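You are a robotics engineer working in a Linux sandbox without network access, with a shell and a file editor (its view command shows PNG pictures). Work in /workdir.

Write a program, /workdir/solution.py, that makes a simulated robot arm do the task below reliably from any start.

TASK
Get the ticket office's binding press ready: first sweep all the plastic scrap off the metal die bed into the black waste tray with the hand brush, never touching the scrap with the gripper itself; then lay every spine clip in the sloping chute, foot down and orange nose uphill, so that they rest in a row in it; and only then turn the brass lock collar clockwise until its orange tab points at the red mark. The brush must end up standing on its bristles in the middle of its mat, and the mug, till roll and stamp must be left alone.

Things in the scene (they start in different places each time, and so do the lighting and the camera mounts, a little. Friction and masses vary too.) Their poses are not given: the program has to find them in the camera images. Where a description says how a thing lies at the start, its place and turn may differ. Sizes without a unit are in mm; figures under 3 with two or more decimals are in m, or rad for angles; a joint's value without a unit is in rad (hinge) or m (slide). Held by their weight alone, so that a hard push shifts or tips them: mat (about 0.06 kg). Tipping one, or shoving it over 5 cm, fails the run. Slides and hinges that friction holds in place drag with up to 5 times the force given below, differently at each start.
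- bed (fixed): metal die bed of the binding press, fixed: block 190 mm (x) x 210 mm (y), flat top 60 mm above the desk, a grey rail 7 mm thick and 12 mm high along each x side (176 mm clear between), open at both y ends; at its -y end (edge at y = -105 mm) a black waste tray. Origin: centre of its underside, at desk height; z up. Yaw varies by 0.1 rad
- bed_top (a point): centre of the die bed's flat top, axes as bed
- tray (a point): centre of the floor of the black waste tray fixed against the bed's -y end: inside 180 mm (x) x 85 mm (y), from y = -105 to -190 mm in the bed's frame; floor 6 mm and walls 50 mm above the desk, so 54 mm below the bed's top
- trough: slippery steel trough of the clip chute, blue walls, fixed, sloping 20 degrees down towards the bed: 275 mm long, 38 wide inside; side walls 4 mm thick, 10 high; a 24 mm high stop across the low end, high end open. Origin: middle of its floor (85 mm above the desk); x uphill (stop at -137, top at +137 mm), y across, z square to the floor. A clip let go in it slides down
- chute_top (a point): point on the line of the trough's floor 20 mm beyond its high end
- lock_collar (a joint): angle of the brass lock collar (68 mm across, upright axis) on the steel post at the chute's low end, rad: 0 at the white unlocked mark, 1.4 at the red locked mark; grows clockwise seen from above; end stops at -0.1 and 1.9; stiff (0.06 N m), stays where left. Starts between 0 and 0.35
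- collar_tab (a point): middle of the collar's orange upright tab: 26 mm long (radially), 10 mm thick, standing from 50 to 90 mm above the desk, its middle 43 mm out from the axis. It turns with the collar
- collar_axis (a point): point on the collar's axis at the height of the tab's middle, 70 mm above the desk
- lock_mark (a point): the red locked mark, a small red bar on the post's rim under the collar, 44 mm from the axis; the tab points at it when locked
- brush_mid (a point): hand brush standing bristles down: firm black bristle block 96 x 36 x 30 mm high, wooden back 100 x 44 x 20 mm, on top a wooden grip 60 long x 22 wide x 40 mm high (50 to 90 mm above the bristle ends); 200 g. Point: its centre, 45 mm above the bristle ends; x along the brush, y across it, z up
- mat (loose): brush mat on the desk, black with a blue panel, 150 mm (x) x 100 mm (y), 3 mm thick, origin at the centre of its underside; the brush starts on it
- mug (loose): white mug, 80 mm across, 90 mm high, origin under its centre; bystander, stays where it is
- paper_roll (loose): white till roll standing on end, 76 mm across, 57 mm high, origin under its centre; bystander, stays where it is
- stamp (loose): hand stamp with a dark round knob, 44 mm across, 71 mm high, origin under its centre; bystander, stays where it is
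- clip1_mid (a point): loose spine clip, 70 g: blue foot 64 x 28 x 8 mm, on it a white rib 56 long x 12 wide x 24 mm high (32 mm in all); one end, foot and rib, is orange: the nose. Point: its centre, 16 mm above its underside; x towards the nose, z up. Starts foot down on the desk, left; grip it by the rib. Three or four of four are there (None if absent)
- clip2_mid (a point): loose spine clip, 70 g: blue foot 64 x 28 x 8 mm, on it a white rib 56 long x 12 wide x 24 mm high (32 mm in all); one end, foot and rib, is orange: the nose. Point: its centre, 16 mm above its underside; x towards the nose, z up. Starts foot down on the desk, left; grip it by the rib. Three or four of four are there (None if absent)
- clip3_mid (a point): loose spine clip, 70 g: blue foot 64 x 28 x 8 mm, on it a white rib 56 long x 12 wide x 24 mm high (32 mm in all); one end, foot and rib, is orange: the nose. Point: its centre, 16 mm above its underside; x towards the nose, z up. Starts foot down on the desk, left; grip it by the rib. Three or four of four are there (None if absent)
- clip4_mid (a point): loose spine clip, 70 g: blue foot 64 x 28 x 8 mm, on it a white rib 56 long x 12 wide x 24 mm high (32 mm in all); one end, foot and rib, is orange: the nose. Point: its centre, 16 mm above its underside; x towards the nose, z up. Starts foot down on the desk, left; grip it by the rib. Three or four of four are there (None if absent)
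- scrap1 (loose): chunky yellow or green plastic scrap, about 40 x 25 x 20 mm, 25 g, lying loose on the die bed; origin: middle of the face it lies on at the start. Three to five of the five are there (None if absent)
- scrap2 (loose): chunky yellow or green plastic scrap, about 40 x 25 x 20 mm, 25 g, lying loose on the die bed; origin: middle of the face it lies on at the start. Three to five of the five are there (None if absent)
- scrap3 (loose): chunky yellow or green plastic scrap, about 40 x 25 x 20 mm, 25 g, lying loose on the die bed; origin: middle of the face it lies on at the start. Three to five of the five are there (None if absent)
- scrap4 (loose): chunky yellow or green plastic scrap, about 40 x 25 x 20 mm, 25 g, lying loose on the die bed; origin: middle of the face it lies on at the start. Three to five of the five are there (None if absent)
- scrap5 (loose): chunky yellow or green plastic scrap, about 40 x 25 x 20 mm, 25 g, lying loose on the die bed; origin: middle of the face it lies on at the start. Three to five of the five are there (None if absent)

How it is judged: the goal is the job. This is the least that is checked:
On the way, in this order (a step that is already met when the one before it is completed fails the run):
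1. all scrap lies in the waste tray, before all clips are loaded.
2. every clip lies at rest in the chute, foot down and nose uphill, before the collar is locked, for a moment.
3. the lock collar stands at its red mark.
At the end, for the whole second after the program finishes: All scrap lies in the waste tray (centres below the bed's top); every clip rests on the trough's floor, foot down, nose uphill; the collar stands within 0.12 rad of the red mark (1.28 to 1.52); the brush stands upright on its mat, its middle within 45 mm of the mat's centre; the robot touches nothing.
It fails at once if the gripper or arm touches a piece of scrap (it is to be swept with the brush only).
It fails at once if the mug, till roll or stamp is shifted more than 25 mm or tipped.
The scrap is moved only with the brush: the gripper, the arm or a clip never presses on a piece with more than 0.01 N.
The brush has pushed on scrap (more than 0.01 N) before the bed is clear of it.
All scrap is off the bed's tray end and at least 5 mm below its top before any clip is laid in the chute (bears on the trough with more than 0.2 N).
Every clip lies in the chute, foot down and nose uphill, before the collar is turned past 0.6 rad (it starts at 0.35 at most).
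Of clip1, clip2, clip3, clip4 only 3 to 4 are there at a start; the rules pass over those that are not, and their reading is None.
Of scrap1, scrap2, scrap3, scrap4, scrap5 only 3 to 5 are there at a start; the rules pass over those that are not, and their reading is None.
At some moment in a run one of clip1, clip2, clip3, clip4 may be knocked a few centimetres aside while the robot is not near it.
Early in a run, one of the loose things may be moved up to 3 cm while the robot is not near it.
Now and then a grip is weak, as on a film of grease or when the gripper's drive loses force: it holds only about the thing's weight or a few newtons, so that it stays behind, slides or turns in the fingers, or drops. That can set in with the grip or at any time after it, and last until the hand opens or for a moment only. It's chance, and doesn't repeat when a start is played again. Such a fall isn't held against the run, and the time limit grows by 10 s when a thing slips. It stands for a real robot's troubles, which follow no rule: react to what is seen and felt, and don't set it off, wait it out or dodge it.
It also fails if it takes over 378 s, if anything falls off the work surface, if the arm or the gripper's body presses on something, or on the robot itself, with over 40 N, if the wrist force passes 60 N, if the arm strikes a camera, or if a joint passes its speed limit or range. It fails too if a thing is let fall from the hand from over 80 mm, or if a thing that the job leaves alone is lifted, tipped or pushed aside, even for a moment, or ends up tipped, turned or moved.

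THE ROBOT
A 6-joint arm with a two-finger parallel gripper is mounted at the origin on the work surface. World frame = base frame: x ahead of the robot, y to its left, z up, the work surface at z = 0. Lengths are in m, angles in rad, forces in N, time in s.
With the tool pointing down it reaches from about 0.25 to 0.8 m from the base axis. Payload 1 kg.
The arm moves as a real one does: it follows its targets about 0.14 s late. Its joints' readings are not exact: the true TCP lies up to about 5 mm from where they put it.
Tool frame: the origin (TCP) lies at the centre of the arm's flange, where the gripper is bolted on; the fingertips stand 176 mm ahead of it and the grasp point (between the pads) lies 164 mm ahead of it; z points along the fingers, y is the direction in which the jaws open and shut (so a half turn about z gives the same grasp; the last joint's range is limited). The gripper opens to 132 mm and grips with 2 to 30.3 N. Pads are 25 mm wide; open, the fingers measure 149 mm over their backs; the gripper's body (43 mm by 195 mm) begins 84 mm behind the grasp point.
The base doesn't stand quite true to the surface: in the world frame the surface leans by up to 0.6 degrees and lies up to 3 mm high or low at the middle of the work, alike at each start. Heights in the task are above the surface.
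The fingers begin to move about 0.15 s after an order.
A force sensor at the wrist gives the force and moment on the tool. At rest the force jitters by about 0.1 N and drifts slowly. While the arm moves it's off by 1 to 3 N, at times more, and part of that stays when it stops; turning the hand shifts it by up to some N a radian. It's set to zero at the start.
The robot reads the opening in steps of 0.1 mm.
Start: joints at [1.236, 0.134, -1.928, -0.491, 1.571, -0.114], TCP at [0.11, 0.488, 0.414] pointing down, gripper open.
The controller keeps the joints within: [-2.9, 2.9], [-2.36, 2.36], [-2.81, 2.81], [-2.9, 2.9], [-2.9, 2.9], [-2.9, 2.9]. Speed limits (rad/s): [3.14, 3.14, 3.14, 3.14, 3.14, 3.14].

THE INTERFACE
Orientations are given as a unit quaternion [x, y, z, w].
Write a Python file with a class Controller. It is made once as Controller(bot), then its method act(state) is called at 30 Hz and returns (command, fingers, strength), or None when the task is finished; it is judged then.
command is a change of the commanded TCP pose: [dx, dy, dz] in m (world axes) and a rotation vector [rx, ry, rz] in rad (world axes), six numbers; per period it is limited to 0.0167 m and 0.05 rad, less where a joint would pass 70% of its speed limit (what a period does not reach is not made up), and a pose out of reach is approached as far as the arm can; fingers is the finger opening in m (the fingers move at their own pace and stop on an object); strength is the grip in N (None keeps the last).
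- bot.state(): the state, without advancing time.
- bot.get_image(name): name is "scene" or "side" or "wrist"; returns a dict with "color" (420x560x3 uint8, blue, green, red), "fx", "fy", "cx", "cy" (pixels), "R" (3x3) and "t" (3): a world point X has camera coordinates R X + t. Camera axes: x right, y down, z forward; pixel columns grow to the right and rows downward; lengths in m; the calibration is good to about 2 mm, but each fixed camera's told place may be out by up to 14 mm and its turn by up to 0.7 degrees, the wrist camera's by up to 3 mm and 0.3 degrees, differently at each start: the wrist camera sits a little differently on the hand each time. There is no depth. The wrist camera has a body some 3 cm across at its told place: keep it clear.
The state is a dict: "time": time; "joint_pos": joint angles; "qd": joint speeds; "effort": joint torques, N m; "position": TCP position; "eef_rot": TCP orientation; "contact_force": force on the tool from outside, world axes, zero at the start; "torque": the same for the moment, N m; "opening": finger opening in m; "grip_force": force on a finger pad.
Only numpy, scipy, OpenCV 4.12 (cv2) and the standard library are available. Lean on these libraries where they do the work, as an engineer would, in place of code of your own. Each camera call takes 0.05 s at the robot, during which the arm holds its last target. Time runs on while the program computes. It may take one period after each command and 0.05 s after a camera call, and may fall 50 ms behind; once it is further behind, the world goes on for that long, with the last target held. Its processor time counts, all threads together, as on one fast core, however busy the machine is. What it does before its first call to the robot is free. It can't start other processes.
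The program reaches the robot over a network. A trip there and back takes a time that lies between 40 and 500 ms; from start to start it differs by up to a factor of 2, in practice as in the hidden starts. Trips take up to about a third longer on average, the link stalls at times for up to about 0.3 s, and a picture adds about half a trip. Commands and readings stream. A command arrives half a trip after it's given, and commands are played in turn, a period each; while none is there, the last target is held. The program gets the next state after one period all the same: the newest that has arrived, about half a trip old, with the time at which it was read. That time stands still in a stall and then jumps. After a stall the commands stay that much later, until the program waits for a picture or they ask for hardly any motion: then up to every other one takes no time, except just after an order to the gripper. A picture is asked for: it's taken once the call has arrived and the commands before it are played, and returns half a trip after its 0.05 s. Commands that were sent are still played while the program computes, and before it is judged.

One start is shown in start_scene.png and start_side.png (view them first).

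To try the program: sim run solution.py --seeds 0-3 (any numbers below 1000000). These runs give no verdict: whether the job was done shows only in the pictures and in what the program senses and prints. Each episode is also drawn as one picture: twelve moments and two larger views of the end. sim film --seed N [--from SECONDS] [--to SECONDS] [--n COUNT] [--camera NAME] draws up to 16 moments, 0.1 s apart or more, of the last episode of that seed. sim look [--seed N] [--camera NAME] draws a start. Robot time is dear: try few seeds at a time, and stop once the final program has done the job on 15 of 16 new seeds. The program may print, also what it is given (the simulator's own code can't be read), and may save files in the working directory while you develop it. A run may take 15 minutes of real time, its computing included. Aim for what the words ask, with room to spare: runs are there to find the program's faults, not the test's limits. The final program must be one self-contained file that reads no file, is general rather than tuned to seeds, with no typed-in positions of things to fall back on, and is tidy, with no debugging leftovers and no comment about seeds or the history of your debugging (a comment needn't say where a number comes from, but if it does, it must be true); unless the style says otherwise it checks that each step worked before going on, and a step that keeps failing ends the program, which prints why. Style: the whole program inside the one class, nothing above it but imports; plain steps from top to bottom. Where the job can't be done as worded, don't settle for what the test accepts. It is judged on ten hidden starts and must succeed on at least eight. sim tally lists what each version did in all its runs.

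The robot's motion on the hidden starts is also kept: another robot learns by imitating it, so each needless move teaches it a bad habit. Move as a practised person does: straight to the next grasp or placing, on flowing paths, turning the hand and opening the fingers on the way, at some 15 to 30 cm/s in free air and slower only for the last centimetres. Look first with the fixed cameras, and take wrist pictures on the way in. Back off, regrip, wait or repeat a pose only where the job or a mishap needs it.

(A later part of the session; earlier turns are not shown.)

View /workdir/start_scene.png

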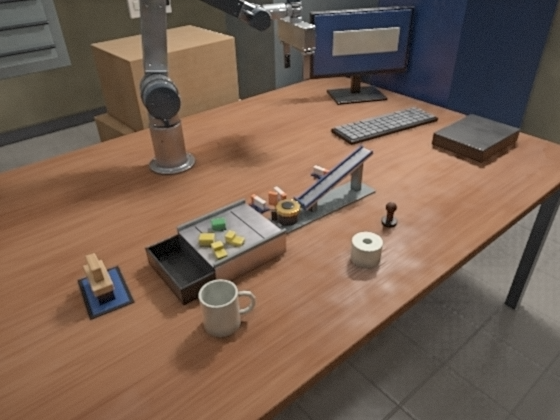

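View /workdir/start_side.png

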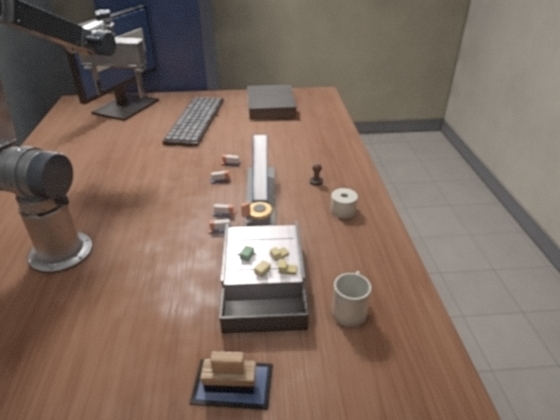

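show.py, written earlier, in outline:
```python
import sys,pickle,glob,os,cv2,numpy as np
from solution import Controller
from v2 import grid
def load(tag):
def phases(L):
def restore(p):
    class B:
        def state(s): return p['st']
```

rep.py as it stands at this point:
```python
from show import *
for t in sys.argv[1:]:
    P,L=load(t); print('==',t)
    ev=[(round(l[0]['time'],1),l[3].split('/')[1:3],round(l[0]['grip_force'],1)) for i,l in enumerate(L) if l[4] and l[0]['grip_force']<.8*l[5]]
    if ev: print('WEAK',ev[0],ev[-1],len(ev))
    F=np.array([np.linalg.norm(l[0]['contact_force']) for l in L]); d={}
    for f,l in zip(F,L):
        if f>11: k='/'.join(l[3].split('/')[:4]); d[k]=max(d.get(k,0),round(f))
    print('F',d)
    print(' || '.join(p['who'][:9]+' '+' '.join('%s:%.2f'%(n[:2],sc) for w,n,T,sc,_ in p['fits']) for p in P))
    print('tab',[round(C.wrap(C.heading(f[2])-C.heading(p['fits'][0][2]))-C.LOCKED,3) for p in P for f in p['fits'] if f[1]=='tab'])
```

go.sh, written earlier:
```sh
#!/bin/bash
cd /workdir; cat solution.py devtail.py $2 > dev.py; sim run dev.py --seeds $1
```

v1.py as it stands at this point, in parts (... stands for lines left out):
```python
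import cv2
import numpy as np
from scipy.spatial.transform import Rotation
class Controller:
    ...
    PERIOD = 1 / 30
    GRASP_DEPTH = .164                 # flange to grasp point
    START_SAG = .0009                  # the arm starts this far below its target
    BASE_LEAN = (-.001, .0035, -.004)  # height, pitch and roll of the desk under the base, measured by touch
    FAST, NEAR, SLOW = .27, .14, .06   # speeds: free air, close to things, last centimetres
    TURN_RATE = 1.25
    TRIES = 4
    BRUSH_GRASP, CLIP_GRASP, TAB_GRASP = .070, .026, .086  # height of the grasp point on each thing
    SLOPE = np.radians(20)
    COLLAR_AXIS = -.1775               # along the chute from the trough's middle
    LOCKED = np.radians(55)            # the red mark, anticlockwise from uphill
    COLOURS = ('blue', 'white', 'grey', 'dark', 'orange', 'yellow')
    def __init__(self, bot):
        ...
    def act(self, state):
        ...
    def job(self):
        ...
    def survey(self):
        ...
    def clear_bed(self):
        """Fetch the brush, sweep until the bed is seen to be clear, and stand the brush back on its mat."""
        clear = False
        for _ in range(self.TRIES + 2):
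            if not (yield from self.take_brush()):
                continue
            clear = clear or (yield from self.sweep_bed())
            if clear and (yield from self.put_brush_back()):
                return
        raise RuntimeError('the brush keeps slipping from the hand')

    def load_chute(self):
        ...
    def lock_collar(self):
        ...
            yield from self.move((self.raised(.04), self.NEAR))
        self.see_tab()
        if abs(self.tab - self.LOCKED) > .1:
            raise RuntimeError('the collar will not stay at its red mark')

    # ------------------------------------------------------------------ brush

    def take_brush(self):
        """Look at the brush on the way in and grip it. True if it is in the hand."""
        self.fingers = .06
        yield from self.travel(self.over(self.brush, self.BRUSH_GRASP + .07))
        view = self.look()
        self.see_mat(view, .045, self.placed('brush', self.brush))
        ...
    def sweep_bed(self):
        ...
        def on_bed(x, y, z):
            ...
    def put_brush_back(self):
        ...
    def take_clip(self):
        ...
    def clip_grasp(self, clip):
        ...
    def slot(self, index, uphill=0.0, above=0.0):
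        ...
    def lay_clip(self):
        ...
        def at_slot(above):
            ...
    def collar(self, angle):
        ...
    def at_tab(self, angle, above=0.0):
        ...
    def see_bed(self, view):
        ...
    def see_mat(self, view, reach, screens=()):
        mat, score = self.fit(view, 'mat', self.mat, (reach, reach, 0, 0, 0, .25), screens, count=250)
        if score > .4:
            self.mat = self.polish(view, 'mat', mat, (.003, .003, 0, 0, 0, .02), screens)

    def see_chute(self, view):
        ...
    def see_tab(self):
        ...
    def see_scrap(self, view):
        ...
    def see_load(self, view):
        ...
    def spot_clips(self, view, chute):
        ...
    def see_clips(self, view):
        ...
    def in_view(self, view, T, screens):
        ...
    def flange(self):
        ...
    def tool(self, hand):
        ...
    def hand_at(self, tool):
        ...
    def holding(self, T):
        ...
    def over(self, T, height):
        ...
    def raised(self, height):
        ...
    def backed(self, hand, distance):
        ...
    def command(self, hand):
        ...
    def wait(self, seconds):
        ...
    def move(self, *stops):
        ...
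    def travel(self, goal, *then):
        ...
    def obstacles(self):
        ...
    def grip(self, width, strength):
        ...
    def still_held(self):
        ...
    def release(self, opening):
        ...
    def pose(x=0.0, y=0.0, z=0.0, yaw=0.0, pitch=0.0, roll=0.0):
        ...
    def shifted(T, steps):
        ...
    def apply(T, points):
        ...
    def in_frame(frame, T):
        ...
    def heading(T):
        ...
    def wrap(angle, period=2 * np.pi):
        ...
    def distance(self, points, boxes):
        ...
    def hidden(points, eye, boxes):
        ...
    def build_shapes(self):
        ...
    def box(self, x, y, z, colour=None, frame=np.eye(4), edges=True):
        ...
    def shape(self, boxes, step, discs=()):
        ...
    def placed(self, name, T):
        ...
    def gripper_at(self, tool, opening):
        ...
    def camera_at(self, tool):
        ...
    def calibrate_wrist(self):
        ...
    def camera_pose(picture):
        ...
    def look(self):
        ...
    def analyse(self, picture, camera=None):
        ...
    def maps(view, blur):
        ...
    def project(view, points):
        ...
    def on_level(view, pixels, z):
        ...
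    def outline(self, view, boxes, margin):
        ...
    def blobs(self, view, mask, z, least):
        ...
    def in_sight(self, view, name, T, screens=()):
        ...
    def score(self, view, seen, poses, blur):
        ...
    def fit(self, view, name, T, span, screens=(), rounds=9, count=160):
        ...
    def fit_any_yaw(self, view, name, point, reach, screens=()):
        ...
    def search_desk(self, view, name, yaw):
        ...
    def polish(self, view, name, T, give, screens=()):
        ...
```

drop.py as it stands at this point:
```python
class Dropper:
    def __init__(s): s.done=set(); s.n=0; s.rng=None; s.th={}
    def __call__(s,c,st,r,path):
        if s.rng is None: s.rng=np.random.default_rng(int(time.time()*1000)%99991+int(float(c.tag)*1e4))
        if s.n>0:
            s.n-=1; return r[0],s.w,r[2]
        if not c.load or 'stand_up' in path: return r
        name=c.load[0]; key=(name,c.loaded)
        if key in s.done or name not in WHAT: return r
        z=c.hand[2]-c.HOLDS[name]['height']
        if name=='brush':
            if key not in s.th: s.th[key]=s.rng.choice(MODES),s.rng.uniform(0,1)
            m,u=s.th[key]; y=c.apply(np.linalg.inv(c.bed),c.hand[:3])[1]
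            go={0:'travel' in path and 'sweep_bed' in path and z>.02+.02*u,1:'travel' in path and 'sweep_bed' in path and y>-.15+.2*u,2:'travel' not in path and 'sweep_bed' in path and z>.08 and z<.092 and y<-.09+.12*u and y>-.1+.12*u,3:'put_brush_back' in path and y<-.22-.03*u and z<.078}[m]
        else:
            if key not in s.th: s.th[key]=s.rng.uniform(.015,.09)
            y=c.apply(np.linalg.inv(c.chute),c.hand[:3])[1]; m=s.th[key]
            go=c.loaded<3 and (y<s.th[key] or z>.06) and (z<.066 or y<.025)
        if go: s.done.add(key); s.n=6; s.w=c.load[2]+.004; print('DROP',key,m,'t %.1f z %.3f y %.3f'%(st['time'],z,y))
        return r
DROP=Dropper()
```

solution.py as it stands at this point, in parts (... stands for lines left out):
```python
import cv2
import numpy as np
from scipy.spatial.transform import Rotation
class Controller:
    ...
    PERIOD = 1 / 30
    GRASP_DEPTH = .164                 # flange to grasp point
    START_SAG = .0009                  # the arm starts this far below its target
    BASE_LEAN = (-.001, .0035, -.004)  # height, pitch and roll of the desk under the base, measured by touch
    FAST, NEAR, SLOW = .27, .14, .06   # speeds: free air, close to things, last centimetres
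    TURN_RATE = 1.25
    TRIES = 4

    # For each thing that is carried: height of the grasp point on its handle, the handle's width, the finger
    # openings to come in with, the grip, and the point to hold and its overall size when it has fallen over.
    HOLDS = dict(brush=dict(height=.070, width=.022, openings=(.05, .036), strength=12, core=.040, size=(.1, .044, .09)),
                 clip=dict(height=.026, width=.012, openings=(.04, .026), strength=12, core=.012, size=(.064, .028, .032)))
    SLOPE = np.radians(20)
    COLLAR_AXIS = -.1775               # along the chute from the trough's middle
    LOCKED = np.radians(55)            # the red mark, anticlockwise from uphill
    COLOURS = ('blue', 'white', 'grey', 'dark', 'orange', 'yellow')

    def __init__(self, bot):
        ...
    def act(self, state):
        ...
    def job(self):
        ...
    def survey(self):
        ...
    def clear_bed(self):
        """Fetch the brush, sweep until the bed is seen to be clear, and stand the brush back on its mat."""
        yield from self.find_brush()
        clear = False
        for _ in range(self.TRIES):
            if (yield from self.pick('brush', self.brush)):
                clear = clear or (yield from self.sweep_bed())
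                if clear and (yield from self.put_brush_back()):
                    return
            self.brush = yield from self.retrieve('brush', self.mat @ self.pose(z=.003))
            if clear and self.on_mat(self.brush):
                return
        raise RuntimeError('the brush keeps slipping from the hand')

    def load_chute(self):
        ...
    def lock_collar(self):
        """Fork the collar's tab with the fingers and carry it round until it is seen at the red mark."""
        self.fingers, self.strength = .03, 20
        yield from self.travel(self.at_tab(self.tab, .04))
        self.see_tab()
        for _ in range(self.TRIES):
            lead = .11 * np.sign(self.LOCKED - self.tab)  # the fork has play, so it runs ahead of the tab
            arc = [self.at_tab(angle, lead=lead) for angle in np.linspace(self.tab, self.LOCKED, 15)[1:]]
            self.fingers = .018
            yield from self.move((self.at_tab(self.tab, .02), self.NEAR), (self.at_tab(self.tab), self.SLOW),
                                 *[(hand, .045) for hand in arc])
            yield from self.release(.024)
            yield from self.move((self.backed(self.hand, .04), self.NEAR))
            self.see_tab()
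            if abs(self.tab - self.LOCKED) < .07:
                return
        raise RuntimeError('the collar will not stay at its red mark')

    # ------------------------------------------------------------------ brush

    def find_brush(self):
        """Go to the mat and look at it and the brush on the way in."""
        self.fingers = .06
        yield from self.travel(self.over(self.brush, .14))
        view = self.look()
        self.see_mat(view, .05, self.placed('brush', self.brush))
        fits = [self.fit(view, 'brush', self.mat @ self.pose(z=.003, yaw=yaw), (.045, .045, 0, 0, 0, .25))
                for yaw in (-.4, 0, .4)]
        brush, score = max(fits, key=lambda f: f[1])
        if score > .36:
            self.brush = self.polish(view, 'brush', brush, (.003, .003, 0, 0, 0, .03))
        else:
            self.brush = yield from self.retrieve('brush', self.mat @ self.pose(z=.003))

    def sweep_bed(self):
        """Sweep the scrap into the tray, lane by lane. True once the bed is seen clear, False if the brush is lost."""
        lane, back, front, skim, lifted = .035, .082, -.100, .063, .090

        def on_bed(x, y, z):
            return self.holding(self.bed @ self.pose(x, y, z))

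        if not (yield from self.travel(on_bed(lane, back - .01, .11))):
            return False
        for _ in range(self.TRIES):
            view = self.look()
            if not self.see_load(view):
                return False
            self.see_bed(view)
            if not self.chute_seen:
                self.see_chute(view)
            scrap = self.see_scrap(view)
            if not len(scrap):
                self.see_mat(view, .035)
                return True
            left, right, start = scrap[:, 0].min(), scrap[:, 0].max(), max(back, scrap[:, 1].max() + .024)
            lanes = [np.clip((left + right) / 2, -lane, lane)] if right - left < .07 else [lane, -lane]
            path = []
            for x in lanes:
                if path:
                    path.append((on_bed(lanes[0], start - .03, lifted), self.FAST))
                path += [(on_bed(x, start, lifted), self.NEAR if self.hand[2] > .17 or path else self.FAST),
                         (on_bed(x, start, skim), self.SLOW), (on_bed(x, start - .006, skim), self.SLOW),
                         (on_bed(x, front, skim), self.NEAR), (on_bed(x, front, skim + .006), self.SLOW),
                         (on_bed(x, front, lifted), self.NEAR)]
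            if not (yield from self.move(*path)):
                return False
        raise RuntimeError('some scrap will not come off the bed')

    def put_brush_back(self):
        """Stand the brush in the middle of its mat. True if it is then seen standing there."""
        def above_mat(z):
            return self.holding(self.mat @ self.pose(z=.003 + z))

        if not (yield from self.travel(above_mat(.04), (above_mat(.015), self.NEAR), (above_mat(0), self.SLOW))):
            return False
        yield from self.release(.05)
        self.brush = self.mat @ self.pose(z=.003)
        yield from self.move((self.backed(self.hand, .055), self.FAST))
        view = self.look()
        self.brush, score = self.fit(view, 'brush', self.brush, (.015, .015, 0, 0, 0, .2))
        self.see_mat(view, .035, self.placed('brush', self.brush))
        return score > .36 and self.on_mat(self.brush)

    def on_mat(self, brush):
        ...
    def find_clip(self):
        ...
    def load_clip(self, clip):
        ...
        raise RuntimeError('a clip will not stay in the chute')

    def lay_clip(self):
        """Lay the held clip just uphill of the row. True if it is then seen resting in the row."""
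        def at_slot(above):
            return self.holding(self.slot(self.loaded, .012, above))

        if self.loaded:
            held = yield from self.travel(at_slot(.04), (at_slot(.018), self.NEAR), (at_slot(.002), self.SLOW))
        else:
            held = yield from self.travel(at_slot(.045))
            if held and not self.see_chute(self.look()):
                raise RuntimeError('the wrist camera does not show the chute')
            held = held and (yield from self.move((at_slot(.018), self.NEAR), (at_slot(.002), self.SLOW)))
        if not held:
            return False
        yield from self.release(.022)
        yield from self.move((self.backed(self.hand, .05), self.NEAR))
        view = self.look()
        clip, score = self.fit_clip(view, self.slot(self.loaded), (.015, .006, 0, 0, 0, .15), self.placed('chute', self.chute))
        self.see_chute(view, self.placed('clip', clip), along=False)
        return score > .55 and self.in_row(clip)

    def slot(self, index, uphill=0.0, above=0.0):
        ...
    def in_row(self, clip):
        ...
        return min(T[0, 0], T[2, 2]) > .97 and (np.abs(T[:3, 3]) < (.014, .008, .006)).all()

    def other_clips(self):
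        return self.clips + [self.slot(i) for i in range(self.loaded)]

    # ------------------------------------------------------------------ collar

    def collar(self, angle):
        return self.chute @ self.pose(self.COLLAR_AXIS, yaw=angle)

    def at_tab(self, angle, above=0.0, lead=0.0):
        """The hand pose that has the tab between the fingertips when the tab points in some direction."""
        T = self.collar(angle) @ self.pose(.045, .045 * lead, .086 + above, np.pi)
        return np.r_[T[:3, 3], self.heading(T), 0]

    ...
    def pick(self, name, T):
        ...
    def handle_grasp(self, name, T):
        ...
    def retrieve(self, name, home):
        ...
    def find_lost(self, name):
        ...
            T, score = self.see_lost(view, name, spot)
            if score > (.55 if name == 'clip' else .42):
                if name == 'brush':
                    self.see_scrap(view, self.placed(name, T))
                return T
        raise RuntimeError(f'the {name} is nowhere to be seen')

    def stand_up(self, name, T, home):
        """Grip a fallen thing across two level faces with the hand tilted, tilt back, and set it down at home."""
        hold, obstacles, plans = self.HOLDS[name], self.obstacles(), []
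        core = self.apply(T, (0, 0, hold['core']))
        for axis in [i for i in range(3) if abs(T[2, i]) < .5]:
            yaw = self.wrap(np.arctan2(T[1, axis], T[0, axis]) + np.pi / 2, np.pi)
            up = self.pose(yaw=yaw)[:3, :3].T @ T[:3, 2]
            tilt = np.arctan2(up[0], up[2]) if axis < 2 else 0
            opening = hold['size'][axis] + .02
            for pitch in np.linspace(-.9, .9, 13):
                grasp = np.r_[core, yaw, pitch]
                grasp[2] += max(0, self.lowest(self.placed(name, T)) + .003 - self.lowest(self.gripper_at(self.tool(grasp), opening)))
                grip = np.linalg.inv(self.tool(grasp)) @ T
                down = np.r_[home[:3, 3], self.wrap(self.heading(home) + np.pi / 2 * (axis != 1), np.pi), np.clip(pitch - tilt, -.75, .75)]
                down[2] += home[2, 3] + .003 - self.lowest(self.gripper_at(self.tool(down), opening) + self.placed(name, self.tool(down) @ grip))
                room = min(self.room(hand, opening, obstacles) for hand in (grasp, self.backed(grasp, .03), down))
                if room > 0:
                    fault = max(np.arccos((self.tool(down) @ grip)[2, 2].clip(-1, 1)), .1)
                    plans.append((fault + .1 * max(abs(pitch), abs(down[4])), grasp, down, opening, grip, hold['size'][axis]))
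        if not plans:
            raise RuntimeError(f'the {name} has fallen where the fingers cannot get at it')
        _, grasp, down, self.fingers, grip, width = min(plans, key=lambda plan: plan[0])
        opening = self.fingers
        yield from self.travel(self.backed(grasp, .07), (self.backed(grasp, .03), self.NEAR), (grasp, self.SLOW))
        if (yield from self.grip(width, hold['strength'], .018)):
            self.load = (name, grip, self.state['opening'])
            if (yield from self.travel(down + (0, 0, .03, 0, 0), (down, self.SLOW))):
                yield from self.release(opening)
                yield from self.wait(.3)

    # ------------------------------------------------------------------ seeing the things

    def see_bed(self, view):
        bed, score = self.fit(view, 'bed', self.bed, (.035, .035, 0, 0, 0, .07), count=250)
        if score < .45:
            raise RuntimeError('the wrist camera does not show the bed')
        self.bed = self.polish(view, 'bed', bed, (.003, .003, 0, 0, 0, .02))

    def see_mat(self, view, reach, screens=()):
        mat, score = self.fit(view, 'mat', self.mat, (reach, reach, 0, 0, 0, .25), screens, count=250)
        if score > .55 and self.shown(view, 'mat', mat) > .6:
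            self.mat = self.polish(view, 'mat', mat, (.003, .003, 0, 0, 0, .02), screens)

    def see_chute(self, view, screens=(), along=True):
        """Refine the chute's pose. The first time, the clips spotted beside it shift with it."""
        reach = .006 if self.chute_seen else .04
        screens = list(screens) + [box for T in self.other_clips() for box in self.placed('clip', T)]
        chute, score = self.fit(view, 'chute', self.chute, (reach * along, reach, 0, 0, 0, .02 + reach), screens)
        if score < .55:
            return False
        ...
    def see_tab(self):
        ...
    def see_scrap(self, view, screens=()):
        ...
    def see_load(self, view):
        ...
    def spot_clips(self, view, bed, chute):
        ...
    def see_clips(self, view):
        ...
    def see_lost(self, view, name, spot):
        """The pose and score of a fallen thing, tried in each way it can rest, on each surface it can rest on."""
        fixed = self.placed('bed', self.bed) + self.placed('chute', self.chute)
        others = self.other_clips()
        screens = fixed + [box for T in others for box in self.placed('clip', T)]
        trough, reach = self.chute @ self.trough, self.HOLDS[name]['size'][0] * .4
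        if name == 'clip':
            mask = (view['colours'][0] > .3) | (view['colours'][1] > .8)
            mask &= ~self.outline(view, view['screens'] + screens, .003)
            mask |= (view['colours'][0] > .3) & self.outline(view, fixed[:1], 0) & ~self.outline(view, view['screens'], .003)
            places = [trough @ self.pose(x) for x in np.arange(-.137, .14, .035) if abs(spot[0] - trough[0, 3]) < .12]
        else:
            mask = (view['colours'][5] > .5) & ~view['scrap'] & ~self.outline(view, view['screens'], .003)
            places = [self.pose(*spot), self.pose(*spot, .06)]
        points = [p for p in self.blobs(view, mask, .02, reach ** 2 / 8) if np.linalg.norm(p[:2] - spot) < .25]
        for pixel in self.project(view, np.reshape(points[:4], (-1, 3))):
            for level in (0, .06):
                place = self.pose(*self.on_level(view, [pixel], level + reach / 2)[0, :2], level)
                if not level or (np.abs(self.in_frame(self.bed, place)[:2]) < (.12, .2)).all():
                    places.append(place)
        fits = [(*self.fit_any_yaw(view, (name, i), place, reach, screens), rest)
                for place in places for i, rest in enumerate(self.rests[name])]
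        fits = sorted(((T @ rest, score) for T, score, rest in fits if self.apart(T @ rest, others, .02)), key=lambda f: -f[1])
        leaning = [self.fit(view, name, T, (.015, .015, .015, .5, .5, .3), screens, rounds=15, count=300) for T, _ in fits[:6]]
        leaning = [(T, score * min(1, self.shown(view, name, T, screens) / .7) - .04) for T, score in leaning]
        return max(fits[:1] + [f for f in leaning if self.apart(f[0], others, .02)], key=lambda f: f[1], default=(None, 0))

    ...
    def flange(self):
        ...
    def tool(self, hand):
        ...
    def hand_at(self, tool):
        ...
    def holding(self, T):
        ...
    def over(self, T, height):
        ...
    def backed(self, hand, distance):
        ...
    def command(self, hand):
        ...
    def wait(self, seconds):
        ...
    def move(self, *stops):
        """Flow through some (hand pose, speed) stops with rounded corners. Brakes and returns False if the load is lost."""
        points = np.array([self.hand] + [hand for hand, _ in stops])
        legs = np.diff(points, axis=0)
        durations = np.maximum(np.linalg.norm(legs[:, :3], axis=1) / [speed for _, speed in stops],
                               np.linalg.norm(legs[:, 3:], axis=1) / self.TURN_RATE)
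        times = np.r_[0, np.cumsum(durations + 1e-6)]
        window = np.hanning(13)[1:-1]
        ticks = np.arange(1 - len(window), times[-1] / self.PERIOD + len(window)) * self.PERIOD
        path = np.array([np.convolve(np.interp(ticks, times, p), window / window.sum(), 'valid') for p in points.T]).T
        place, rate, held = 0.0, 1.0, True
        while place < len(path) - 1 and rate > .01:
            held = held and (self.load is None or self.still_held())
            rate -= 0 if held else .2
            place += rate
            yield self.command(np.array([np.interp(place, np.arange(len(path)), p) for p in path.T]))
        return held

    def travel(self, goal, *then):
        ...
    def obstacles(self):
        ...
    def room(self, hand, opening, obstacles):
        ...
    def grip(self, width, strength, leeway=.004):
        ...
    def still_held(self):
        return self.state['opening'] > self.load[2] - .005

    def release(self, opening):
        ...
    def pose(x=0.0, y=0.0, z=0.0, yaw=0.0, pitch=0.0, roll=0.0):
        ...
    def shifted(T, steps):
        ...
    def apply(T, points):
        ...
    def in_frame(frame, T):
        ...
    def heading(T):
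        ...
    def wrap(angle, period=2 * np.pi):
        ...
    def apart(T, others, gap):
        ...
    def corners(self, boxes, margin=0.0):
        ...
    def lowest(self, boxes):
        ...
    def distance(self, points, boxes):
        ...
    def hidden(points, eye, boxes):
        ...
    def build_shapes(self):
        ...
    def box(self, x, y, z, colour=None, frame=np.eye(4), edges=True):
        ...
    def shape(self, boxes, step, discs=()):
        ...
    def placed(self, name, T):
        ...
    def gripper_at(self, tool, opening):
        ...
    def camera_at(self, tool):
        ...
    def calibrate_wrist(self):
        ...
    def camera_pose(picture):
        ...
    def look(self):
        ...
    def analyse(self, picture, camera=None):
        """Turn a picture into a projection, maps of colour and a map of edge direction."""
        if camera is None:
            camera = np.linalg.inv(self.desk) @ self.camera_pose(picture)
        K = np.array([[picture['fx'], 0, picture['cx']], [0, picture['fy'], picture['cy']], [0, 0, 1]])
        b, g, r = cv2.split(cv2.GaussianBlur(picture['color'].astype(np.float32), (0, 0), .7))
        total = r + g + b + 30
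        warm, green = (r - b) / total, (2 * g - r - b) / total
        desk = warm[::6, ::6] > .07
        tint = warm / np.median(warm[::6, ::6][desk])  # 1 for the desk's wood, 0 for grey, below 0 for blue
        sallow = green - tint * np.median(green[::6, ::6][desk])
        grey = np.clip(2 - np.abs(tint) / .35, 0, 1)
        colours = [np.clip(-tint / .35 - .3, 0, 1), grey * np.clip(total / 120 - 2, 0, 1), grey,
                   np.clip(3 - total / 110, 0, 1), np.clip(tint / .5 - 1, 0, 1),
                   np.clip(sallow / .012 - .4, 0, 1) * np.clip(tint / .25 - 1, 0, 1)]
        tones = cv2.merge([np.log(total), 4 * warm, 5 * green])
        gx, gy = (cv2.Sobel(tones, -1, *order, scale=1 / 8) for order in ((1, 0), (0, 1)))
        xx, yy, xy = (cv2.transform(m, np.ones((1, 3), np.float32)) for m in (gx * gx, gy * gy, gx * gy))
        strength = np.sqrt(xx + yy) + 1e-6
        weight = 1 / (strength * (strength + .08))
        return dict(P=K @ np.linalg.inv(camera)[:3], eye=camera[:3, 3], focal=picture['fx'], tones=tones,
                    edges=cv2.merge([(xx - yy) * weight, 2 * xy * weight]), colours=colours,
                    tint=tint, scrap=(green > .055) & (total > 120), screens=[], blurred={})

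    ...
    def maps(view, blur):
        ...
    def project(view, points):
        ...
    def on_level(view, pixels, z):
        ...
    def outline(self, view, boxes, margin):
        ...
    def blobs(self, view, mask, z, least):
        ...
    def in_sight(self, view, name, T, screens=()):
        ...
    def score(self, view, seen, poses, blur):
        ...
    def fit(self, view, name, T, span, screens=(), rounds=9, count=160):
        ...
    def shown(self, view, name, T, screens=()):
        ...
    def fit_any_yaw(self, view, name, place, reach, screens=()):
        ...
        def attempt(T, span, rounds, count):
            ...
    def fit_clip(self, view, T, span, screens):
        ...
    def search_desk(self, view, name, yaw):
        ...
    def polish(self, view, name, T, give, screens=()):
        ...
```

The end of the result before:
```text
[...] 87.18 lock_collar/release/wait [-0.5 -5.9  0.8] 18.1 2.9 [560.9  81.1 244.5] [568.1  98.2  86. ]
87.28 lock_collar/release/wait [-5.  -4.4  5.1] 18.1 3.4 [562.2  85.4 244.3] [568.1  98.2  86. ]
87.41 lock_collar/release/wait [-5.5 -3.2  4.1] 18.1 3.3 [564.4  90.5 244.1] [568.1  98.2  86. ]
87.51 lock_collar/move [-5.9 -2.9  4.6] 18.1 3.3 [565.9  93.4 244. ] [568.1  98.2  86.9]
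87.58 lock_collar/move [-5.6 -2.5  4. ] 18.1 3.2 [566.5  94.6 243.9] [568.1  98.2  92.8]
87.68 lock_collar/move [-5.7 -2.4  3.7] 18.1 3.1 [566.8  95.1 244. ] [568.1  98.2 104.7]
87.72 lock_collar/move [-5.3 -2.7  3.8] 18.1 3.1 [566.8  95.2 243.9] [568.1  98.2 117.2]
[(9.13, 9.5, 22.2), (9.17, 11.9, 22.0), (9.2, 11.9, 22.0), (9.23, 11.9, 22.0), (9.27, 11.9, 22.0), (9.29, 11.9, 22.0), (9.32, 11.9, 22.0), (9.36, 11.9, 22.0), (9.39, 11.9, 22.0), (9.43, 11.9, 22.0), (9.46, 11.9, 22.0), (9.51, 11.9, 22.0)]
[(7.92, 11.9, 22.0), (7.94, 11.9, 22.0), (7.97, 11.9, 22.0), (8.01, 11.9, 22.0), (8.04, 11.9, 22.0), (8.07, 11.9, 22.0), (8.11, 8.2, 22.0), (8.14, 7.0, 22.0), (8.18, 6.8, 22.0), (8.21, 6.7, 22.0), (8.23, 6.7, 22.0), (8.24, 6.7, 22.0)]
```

```bash
cd /workdir; python3 - <<'E'
s=open('solution.py').read()
def rep(a,b):
    global s
    assert a in s,a
    s=s.replace(a,b)
a=s.index("            lead = .11 * np.sign"); b=s.index("            yield from self.release(.024)")
s=s[:a]+'''            self.fingers = .018
            yield from self.move((self.at_tab(self.tab, .02), self.NEAR), (self.at_tab(self.tab), self.SLOW))
            yield from self.turn_tab()
'''+s[b:]
rep("""    def collar(self, angle):""",'''    def turn_tab(self):
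        """Carry the tab to the mark. The hand runs ahead by the fork's play and by what the arm gives under the drag."""
        turn, drag = self.LOCKED - self.tab, 0.0
        for time in np.linspace(0, 1, round(18 + 24 * abs(turn))):
            share = (1 - np.cos(np.pi * time)) / 2
            drag += .15 * (min(self.state['grip_force'], 4) - drag)
            lead = np.sign(turn) * min(1, 2 * share) * (.004 + .0018 * drag)
            yield self.command(self.at_tab(self.tab + share * turn, lead=lead))

    def collar(self, angle):''')
rep(".045 * lead,","lead,")
rep("abs(self.tab - self.LOCKED) < .07:","abs(self.tab - self.LOCKED) < .075:")
rep("clip=dict(height=.026","clip=dict(height=.028")
rep("""        if self.loaded:
            held = yield from self.travel(at_slot(.04), (at_slot(.018), self.NEAR), (at_slot(.002), self.SLOW))
        else:
            held = yield from self.travel(at_slot(.045))
            if held and not self.see_chute(self.look()):
                raise RuntimeError('the wrist camera does not show the chute')
            held = held and (yield from self.move((at_slot(.018), self.NEAR), (at_slot(.002), self.SLOW)))
        if not held:
            return False
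""","""        def down():
            return (at_slot(.016), self.SLOW * 1.5), (at_slot(.002), self.SLOW / 2)

        if self.loaded:
            held = yield from self.travel(at_slot(.03), *down())
        else:
            held = yield from self.travel(at_slot(.03))
            if held and not self.see_chute(self.look()):
                raise RuntimeError('the wrist camera does not show the chute')
            held = held and self.still_held() and (yield from self.move(*down()))
        if not held:
            return False
""")
rep("on_bed(lane, back - .01, .11)","on_bed(lane, back - .015, .096)")
rep("path += [(on_bed(x, start, lifted), self.NEAR if self.hand[2] > .17 or path else self.FAST),","path += [(on_bed(x, start, lifted), self.NEAR),")
rep("self.travel(above_mat(.04), (above_mat(.015), self.NEAR), (above_mat(0), self.SLOW))","self.travel(above_mat(.026), (above_mat(0), self.SLOW))")
rep("rate -= 0 if held else .2","rate -= 0 if held else 1 / 3")
rep("self.load[2] - .005","self.load[2] - .003")
rep("np.clip(sallow / .012 - .4, 0, 1) * np.clip(tint / .25 - 1, 0, 1)]","np.clip(sallow / .024 + .3, .5, 1) * np.clip(tint / .25 - 1, 0, 1)]")
rep("(view['colours'][5] > .5)","(view['colours'][5] > .7)")
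rep("if score > .36:\n            self.brush","if score > .4:\n            self.brush")
rep("score > .36 and self.on_mat","score > .4 and self.on_mat")

a=s.index("    def stand_up"); b=s.index("    # ------------------------------------------------------------------ seeing the things")
s=s[:a]+'''    def stand_up(self, name, T, home):
        """Grip a fallen thing across two faces with the hand tilted, tilt the other way, and set it down near home."""
        obstacles = self.obstacles()
        plans = [(cost, grasp, down, width) for grasp, width, tilt in self.side_grasps(name, T, obstacles)
                 for cost, down in self.set_downs(name, T, grasp, width, tilt, home, obstacles)]
        if not plans:
            raise RuntimeError(f'the {name} has fallen where the fingers cannot get at it')
        _, grasp, down, width = min(plans, key=lambda plan: plan[0])
        self.fingers = width + .016
        yield from self.travel(self.backed(grasp, .07), (self.backed(grasp, .03), self.NEAR), (grasp, self.SLOW))
        if (yield from self.grip(width, self.HOLDS[name]['strength'], leeway=.014)):
            self.load = (name, np.linalg.inv(self.tool(grasp)) @ T, width - .01)
            if (yield from self.travel(down + (0, 0, .03, 0, 0), (down, self.SLOW))):
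                yield from self.release(width + .02)
                yield from self.wait(.3)

    def side_grasps(self, name, T, obstacles):
        """Free grasps with the jaws along a level axis of a thing: hand, width, and its tilt about that axis."""
        hold = self.HOLDS[name]
        for axis in np.flatnonzero(np.abs(T[2, :3]) < .5):
            width = hold['size'][axis]
            centre = self.apply(T, (0, 0, width / 2 if axis == 2 else hold['core']))
            yaw = self.wrap(np.arctan2(T[1, axis], T[0, axis]) + np.pi / 2, np.pi)
            up = self.pose(yaw=yaw)[:3, :3].T @ T[:3, 2]
            for pitch in np.linspace(-.9, .9, 13):
                for rise in np.arange(0, .02, .003):
                    grasp = np.r_[centre + (0, 0, rise), yaw, pitch]
                    if min(self.room(hand, width + .016, obstacles) for hand in (grasp, self.backed(grasp, .03))) > .002:
                        yield grasp, width, np.arctan2(up[0], up[2]) if axis < 2 else pitch
                        break

    def set_downs(self, name, T, grasp, width, tilt, home, obstacles):
        """The nearest free hand pose that sets a grasped thing down, with a cost for how far it is from upright."""
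        grip = np.linalg.inv(self.tool(grasp)) @ T
        for shift in np.array([0, 1.4, 2.4]) * self.HOLDS[name]['size'][0]:
            for yaw in (grasp[3], 0, np.pi / 2, -np.pi / 2):
                down = np.r_[home[:3, 3] - (shift, 0, 0), yaw, np.clip(grasp[4] - tilt, -.75, .75)]
                boxes = self.gripper_at(self.tool(down), width + .02) + self.placed(name, self.tool(down) @ grip)
                down[2] += home[2, 3] + .003 - self.lowest(boxes)
                thing = self.tool(down) @ grip
                if self.room(down, width + .02, obstacles) > .002 and self.distance(obstacles, self.placed(name, thing)).min() > .015:
                    yield max(np.arccos(thing[2, 2].clip(-1, 1)), .1) + .1 * max(abs(grasp[4]), abs(down[4])), down
                    return

'''+s[b:]
a=s.index("        fits = [(*self.fit_any_yaw(view, (name, i)"); b=s.index("        leaning = [self.fit")
s=s[:a]+'''        fits = []
        for i, rest in enumerate(self.rests[name]):
            for place in places:
                T, score = self.fit_any_yaw(view, (name, i), place, reach, screens)
                if self.apart(T @ rest, others, .02):
                    fits.append((T @ rest, score))
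            fits.sort(key=lambda f: -f[1])
            if i in (0, 2) and fits and fits[0][1] > .65 - .025 * i:
                return fits[0]
'''+s[b:]
rep("""            places = [trough @ self.pose(x) for x in np.arange(-.137, .14, .035) if abs(spot[0] - trough[0, 3]) < .12]
""","""            x, y, _ = self.in_frame(self.chute, self.pose(*spot))
            places = [self.slot(self.loaded, shift) for shift in (-.04, 0, .04) if abs(y) < .1]
""")
rep("        trough, reach = self.chute @ self.trough, self.HOLDS[name]['size'][0] * .4\n","        reach = self.HOLDS[name]['size'][0] * .4\n")
rep("x, y, _ = self.in_frame(self.chute, self.pose(*spot))\n            places = [self.slot(self.loaded, shift) for shift in (-.04, 0, .04) if abs(y) < .1]","aside = self.in_frame(self.chute, self.pose(*spot))[1]\n            places = [self.slot(self.loaded, shift) for shift in (-.04, 0, .04) if abs(aside) < .1]")
rep("""                if not level or (np.abs(self.in_frame(self.bed, place)[:2]) < (.12, .2)).all():
                    places.append(place)""","""                on_bed = (np.abs(self.in_frame(self.bed, place)[:2] + (0, .04)) < (.11, .16)).all()
                if (on_bed or not level) and self.apart(place, places, reach * .7):
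                    places.append(place)""")
open('solution.py','w').write(s)
d=open('drop.py').read()
d=d.replace("s.n-=1; return r[0],s.w,r[2]","s.n-=1; return r[0],s.w,r[2]")
d+='''
_sh=Controller.still_held
Controller.still_held=lambda c: _sh(c) and c.state['grip_force']>.05
'''
open('drop.py','w').write(d)
E
cat > t10.py <<'E'
from show import *
import time
for t in ['1.2130','1.1802','1.1907','1.2314']:
    P,L=load(t)
    for p in P:
        if 'lost' in p:
            c=restore(p); v=c.look(); t0=time.process_time(); T,s=c.see_lost(v,*p['lost']); print(t,'%.1fs'%(time.process_time()-t0),T[:3,3]*1000,T[:3,2],round(s,2))
            if T[2,2]<.8:
                c.brush=None; t0=time.process_time(); ob=c.obstacles(); home=c.pose(.42,.2)
                for g,w,tl in c.side_grasps('clip',T,ob): print(g*[1e3,1e3,1e3,57,57],w,[(round(k,2),d*[1e3,1e3,1e3,57,57]) for k,d in c.set_downs('clip',T,g,w,tl,home,ob)])
                print(time.process_time()-t0)
for t in ['1.2130','1.1802','1.1907','1.2314','1.1849','1.1785','1.1488']:
    P,L=load(t); o=[]
    for p in P:
        if p['who'] in('find_brush','take_brush','put_brush_back') and not p['ctx']['load']:
            c=restore(p); v=c.look(); c.see_mat(v,.05,c.placed('brush',c.brush))
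            o.append(' '.join('%.2f:%.2f'%(c.heading(T),s) for T,s in[c.fit(v,'brush',c.mat@c.pose(z=.003,yaw=y),(.045,.045,0,0,0,.25)) for y in(-.4,0,.4)]))
    print(t,o)
E
export OMP_NUM_THREADS=1 OPENBLAS_NUM_THREADS=1; python3 t10.py
```

```text
1.2130 4.8s [495.1 137.1   0. ] [0. 0. 1.] 0.57
1.2130 3.8s [492.4 137.8   0. ] [0. 0. 1.] 0.56
1.2130 3.2s [491.3 137.9   0. ] [0. 0. 1.] 0.57
1.2130 2.1s [489.8 250.4   0. ] [0. 0. 1.] 0.65
1.2130 0.6s [493.5 299.6   0. ] [0. 0. 1.] 0.69
1.1802 4.1s [513.6 159.5   0. ] [0. 0. 1.] 0.59
1.1802 3.9s [584.1 252.2  85.6] [ 1.  -0.1  0. ] 0.68
[600.1 251.1  86.3  86.  -51.3] 0.032 [(np.float64(1.63), array([330.4, 200. ,  32.1,  86. ,   0. ]))]
[600.1 251.1  86.3  86.  -42.8] 0.032 [(np.float64(1.61), array([330.4, 200. ,  28.9,  86. ,   0. ]))]
[600.1 251.1  86.3  86.  -34.2] 0.032 [(np.float64(1.59), array([330.4, 200. ,  25. ,  86. ,   0. ]))]
[600.1 251.1  86.3  86.  -25.7] 0.032 [(np.float64(1.57), array([330.4, 200. ,  20.7,  86. ,   0. ]))]
[600.1 251.1  86.3  86.  -17.1] 0.032 [(np.float64(1.56), array([330.4, 200. ,  19.4,  86. ,   0. ]))]
[600.1 251.1  86.3  86.   -8.6] 0.032 [(np.float64(1.54), array([330.4, 200. ,  23.9,  86. ,   0. ]))]
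[600.1 251.1  86.3  86.   -0. ] 0.032 [(np.float64(1.52), array([330.4, 200. ,  27.9,  86. ,   0. ]))]
[600.1 251.1  86.3  86.    8.6] 0.032 [(np.float64(1.54), array([330.4, 200. ,  31.4,  86. ,   0. ]))]
[600.1 251.1  86.3  86.   17.1] 0.032 [(np.float64(1.56), array([330.4, 200. ,  34.3,  86. ,   0. ]))]
[600.1 251.1  86.3  86.   25.6] 0.032 [(np.float64(1.57), array([330.4, 200. ,  36.4,  86. ,   0. ]))]
[600.1 251.1  86.3  86.   34.2] 0.032 [(np.float64(1.59), array([420. , 200. ,  37.8,  86. ,   0. ]))]
0.6169336039999997
1.1907 2.1s [521.   84.5   0. ] [0. 0. 1.] 0.63
1.1907 0.7s [518.5 158.5   0. ] [0. 0. 1.] 0.66
1.1907 1.7s [499.7 239.    0. ] [0. 0. 1.] 0.64
1.2314 0.2s [388.8 348.    0. ] [0. 0. 1.] 0.65
1.2130 ['-0.17:0.49 -0.03:0.65 0.13:0.54', '-0.17:0.49 0.01:0.70 0.13:0.58']
1.1802 ['-0.58:0.25 -0.05:0.51 -0.01:0.50', '-0.34:0.37 -0.16:0.52 -0.01:0.42']
1.1907 ['-0.35:0.42 0.03:0.60 0.04:0.60', '-0.32:0.45 -0.17:0.62 -0.02:0.51']
1.2314 ['-0.26:0.54 -0.16:0.63 0.04:0.43', '-0.26:0.52 -0.10:0.69 0.04:0.55']
1.1849 ['-0.27:0.38 0.15:0.61 0.15:0.61', '-0.15:0.43 0.02:0.59 0.15:0.47']
1.1785 ['-0.41:0.53 -0.42:0.52 -0.05:0.43', '-0.40:0.52 -0.25:0.63 -0.10:0.49']
1.1488 ['-0.10:0.40 0.27:0.58 0.28:0.58', '-0.09:0.45 0.06:0.62 0.21:0.47']
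```

```bash
cd /workdir; cat > topple.py <<'E'
_tool=Controller.tool
Controller.roll=0; Controller.toppled=False
def _cmd(s,hand):
    target=s.desk@s.pose(*hand,np.pi+s.roll)@s.pose(z=-.164)
    ch=np.r_[target[:3,3]-s.target[:3,3],Rotation.from_matrix(target[:3,:3]@s.target[:3,:3].T).as_rotvec()]
    s.hand,s.target=hand,target
    return ch,s.fingers,s.strength
Controller.command=_cmd
def _topple(s,ang,z):
    h=s.hand.copy(); h[2]=z; h[0]-=.04; sg=1 if int(float(s.tag)*1e4)%2 else -1
    yield from s.move((h,.1))
    for r in np.linspace(0,ang*sg,40): s.roll=r; yield s.command(s.hand)
    yield from s.wait(.3); yield from s.release(.07); yield from s.wait(.5)
    for r in np.linspace(ang*sg,0,40): s.roll=r; yield s.command(s.hand+(0,0,.001,0,0))
_lay=Controller.lay_clip
def lay(s):
    if not s.toppled and s.loaded==1:
        s.toppled=True; yield from _topple(s,1.15,.095); return False
    return (yield from _lay(s))
Controller.lay_clip=lay
E
(cat drop.py topple.py; echo "WHAT=['brush'];MODES=[0,1,2,3]") > dropb.py
time ./go.sh 12-15 dropb.py | tee out.txt; python3 rep.py $(grep tag out.txt | awk '{print $2}')
```

```text
seed 12: ran (97.0 s, 7.77 s of it while the program computed)
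  peaks (forces smoothed over 0.04 s; joint_speed as a share of its limit): {'wrist_N': 12.78, 'joint_speed': 0.5}
  printed:
    tag 1.1787
    DROP ('brush', 0) 2 t 13.3 z 0.090 y -0.069
    The brush is not where it should be: looking for it.
    lost brush 9.5s (array([ 0.574, -0.119,  0.075]), array([0.29, 0.95, 0.07])) 0.6
    lost brush 0.7s (array([ 0.529, -0.418,  0.   ]), array([0., 0., 1.])) 0.7
    The clip is not where it should be: looking for it.
    lost clip 1.2s (array([0.419, 0.214, 0.016]), array([ 0.49, -0.82, -0.31])) 0.58
    lost clip 0.2s (array([0.473, 0.224, 0.   ]), array([0., 0., 1.])) 0.66
    Done: bed swept, 3 clips loaded, collar locked.
seed 13: ran (83.86 s, 4.04 s of it while the program computed)
  peaks (forces smoothed over 0.04 s; joint_speed as a share of its limit): {'wrist_N': 5.95, 'joint_speed': 0.52}
  printed:
    tag 1.1924
    DROP ('brush', 0) 3 t 18.6 z 0.061 y -0.237
    The brush is not where it should be: looking for it.
    lost brush 1.5s (array([ 0.537, -0.329,  0.   ]), array([0., 0., 1.])) 0.69
    The clip is not where it should be: looking for it.
    lost clip 1.2s (array([0.366, 0.408, 0.016]), array([ 0.58, -0.75, -0.31])) 0.64
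    lost clip 1.5s (array([0.425, 0.409, 0.   ]), array([0., 0., 1.])) 0.65
    Done: bed swept, 3 clips loaded, collar locked.
seed 14: stopped at 29.92 s: the arm or the gripper's body pressed on something with over 40 N (arm upper on table_c0) (29.92 s, 4.52 s of it while the program computed)
  peaks (forces smoothed over 0.04 s; joint_speed as a share of its limit): {'wrist_N': 26.33, 'joint_speed': 0.67}
  printed:
    tag 1.1900
    DROP ('brush', 0) 0 t 9.4 z 0.036 y -0.276
    The brush is not where it should be: looking for it.
    lost brush 1.4s (array([ 0.54 , -0.365,  0.   ]), array([0., 0., 1.])) 0.66
    The brush is not where it should be: looking for it.
    lost brush 3.5s (array([ 0.55 , -0.42 ,  0.021]), array([-0.04,  1.  ,  0.  ])) 0.64
    lost brush 0.4s (array([ 0.479, -0.484,  0.   ]), array([0., 0., 1.])) 0.68
seed 15: ran (93.08 s, 3.36 s of it while the program computed)
  peaks (forces smoothed over 0.04 s; joint_speed as a share of its limit): {'wrist_N': 14.47, 'joint_speed': 0.49}
  printed:
    tag 1.1768
    DROP ('brush', 0) 2 t 13.4 z 0.089 y -0.081
    The brush is not where it should be: looking for it.
    lost brush 1.0s (array([ 0.573, -0.169,  0.06 ]), array([0., 0., 1.])) 0.67
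    The clip is not where it should be: looking for it.
    lost clip 0.5s (array([0.364, 0.188, 0.016]), array([ 0.06,  0.95, -0.31])) 0.64
    lost clip 0.5s (array([0.418, 0.197, 0.   ]), array([0., 0., 1.])) 0.62
    Done: bed swept, 4 clips loaded, collar locked.
seed 12 drawn, picture: /workdir/pics/film_38_12.png
seed 13 drawn, picture: /workdir/pics/film_38_13.png
seed 14 drawn, picture: /workdir/pics/film_38_14.png
seed 15 drawn, picture: /workdir/pics/film_38_15.png
4 run
== 1.1787
WEAK (13.9, ['sweep_bed', 'move'], 0.0) (13.9, ['sweep_bed', 'move'], 0.0) 3
F {'clear_bed/retrieve/stand_up/release': 17, 'clear_bed/retrieve/stand_up/wait': 17}
job be:0.63 ch:0.49 ma:0.52 cl:0.47 cl:0.49 cl:0.48 || job be:0.61 ch:0.50 ma:0.66 cl:0.45 cl:0.48 cl:0.40 || survey pa:0.78 || find_brus ma:0.70 br:0.47 br:0.60 br:0.50 || sweep_bed br:0.54 br:0.50 be:0.67 ch:0.75 || find_lost br:0.60 || find_lost br:0.70 || sweep_bed br:0.54 br:0.52 be:0.67 || sweep_bed br:0.59 br:0.53 be:0.72 ma:0.80 || put_brush br:0.61 ma:0.82 || find_clip cl:0.63 cl:0.45 cl:0.64 || lay_clip ch:0.75 || lay_clip cl:0.64 ch:0.75 || find_clip cl:0.72 cl:0.18 cl:0.68 || find_lost cl:0.58 || find_lost cl:0.66 || lay_clip cl:0.74 ch:0.74 || find_clip cl:0.70 || lay_clip cl:0.64 ch:0.72 || job  || see_tab ch:0.73 ta:0.74 || see_tab ch:0.76 ta:0.70
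tab [np.float64(1.23), np.float64(0.019)]
== 1.1924
WEAK (8.6, ['sweep_bed', 'travel'], 8.4) (19.2, ['put_brush_back', 'travel'], 0.0) 3
F {'clear_bed/put_brush_back/travel/move': 27}
job be:0.64 ch:0.51 ma:0.55 cl:0.44 cl:0.45 cl:0.46 || job be:0.66 ch:0.57 ma:0.66 cl:0.44 cl:0.43 || survey pa:0.76 || find_brus ma:0.68 br:0.47 br:0.52 br:0.44 || sweep_bed br:0.54 br:0.50 be:0.65 ch:0.71 || sweep_bed br:0.63 br:0.61 be:0.77 ma:0.84 || find_lost br:0.69 || put_brush br:0.55 ma:0.69 || find_clip cl:0.52 cl:0.66 cl:0.64 || lay_clip ch:0.70 || lay_clip cl:0.70 ch:0.67 || find_clip cl:0.69 cl:0.68 || find_lost cl:0.64 || find_lost cl:0.65 || lay_clip cl:0.75 ch:0.76 || find_clip cl:0.67 || lay_clip cl:0.70 ch:0.71 || job  || see_tab ch:0.74 ta:0.69 || see_tab ch:0.71 ta:0.63
tab [np.float64(1.211), np.float64(0.024)]
== 1.1900
WEAK (10.0, ['sweep_bed', 'travel'], 0.0) (10.1, ['sweep_bed', 'travel'], 0.0) 3
F {'clear_bed/pick/grip/release': 26, 'clear_bed/retrieve/find_lost/move': 26}
job be:0.67 ch:0.46 ma:0.61 cl:0.49 cl:0.49 cl:0.49 cl:0.46 || job be:0.60 ch:0.54 ma:0.34 cl:0.45 cl:0.45 cl:0.30 cl:0.35 || survey pa:0.71 || find_brus ma:0.50 br:0.42 br:0.39 br:0.44 || find_lost br:0.66 || find_lost br:0.64
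tab []
== 1.1768
WEAK (14.2, ['sweep_bed', 'move'], 0.0) (19.0, ['sweep_bed', 'travel'], 7.2) 4
F {'load_chute/load_clip/lay/lay_clip': 16}
job be:0.66 ch:0.50 ma:0.55 cl:0.50 cl:0.48 cl:0.45 || job be:0.61 ch:0.57 ma:0.53 cl:0.50 cl:0.38 cl:0.37 || survey pa:0.75 || find_brus ma:0.69 br:0.38 br:0.55 br:0.55 || sweep_bed br:0.54 br:0.50 be:0.64 ch:0.73 || find_lost br:0.67 || sweep_bed br:0.56 br:0.52 be:0.66 || sweep_bed br:0.57 br:0.52 be:0.69 ma:0.83 || put_brush br:0.59 ma:0.76 || find_clip cl:0.19 cl:0.69 cl:0.72 cl:0.68 || lay_clip ch:0.72 || lay_clip cl:0.73 ch:0.73 || find_clip cl:0.71 cl:0.76 cl:0.66 || find_lost cl:0.64 || find_lost cl:0.62 || lay_clip cl:0.70 ch:0.73 || find_clip cl:0.72 cl:0.68 || lay_clip cl:0.67 ch:0.68 || find_clip cl:0.66 || lay_clip cl:0.71 ch:0.58 || see_tab ch:0.72 ta:0.66 || see_tab ch:0.74 ta:0.73
tab [np.float64(1.267), np.float64(0.042)]

real	2m18.888s
user	0m0.058s
sys	0m0.030s
```

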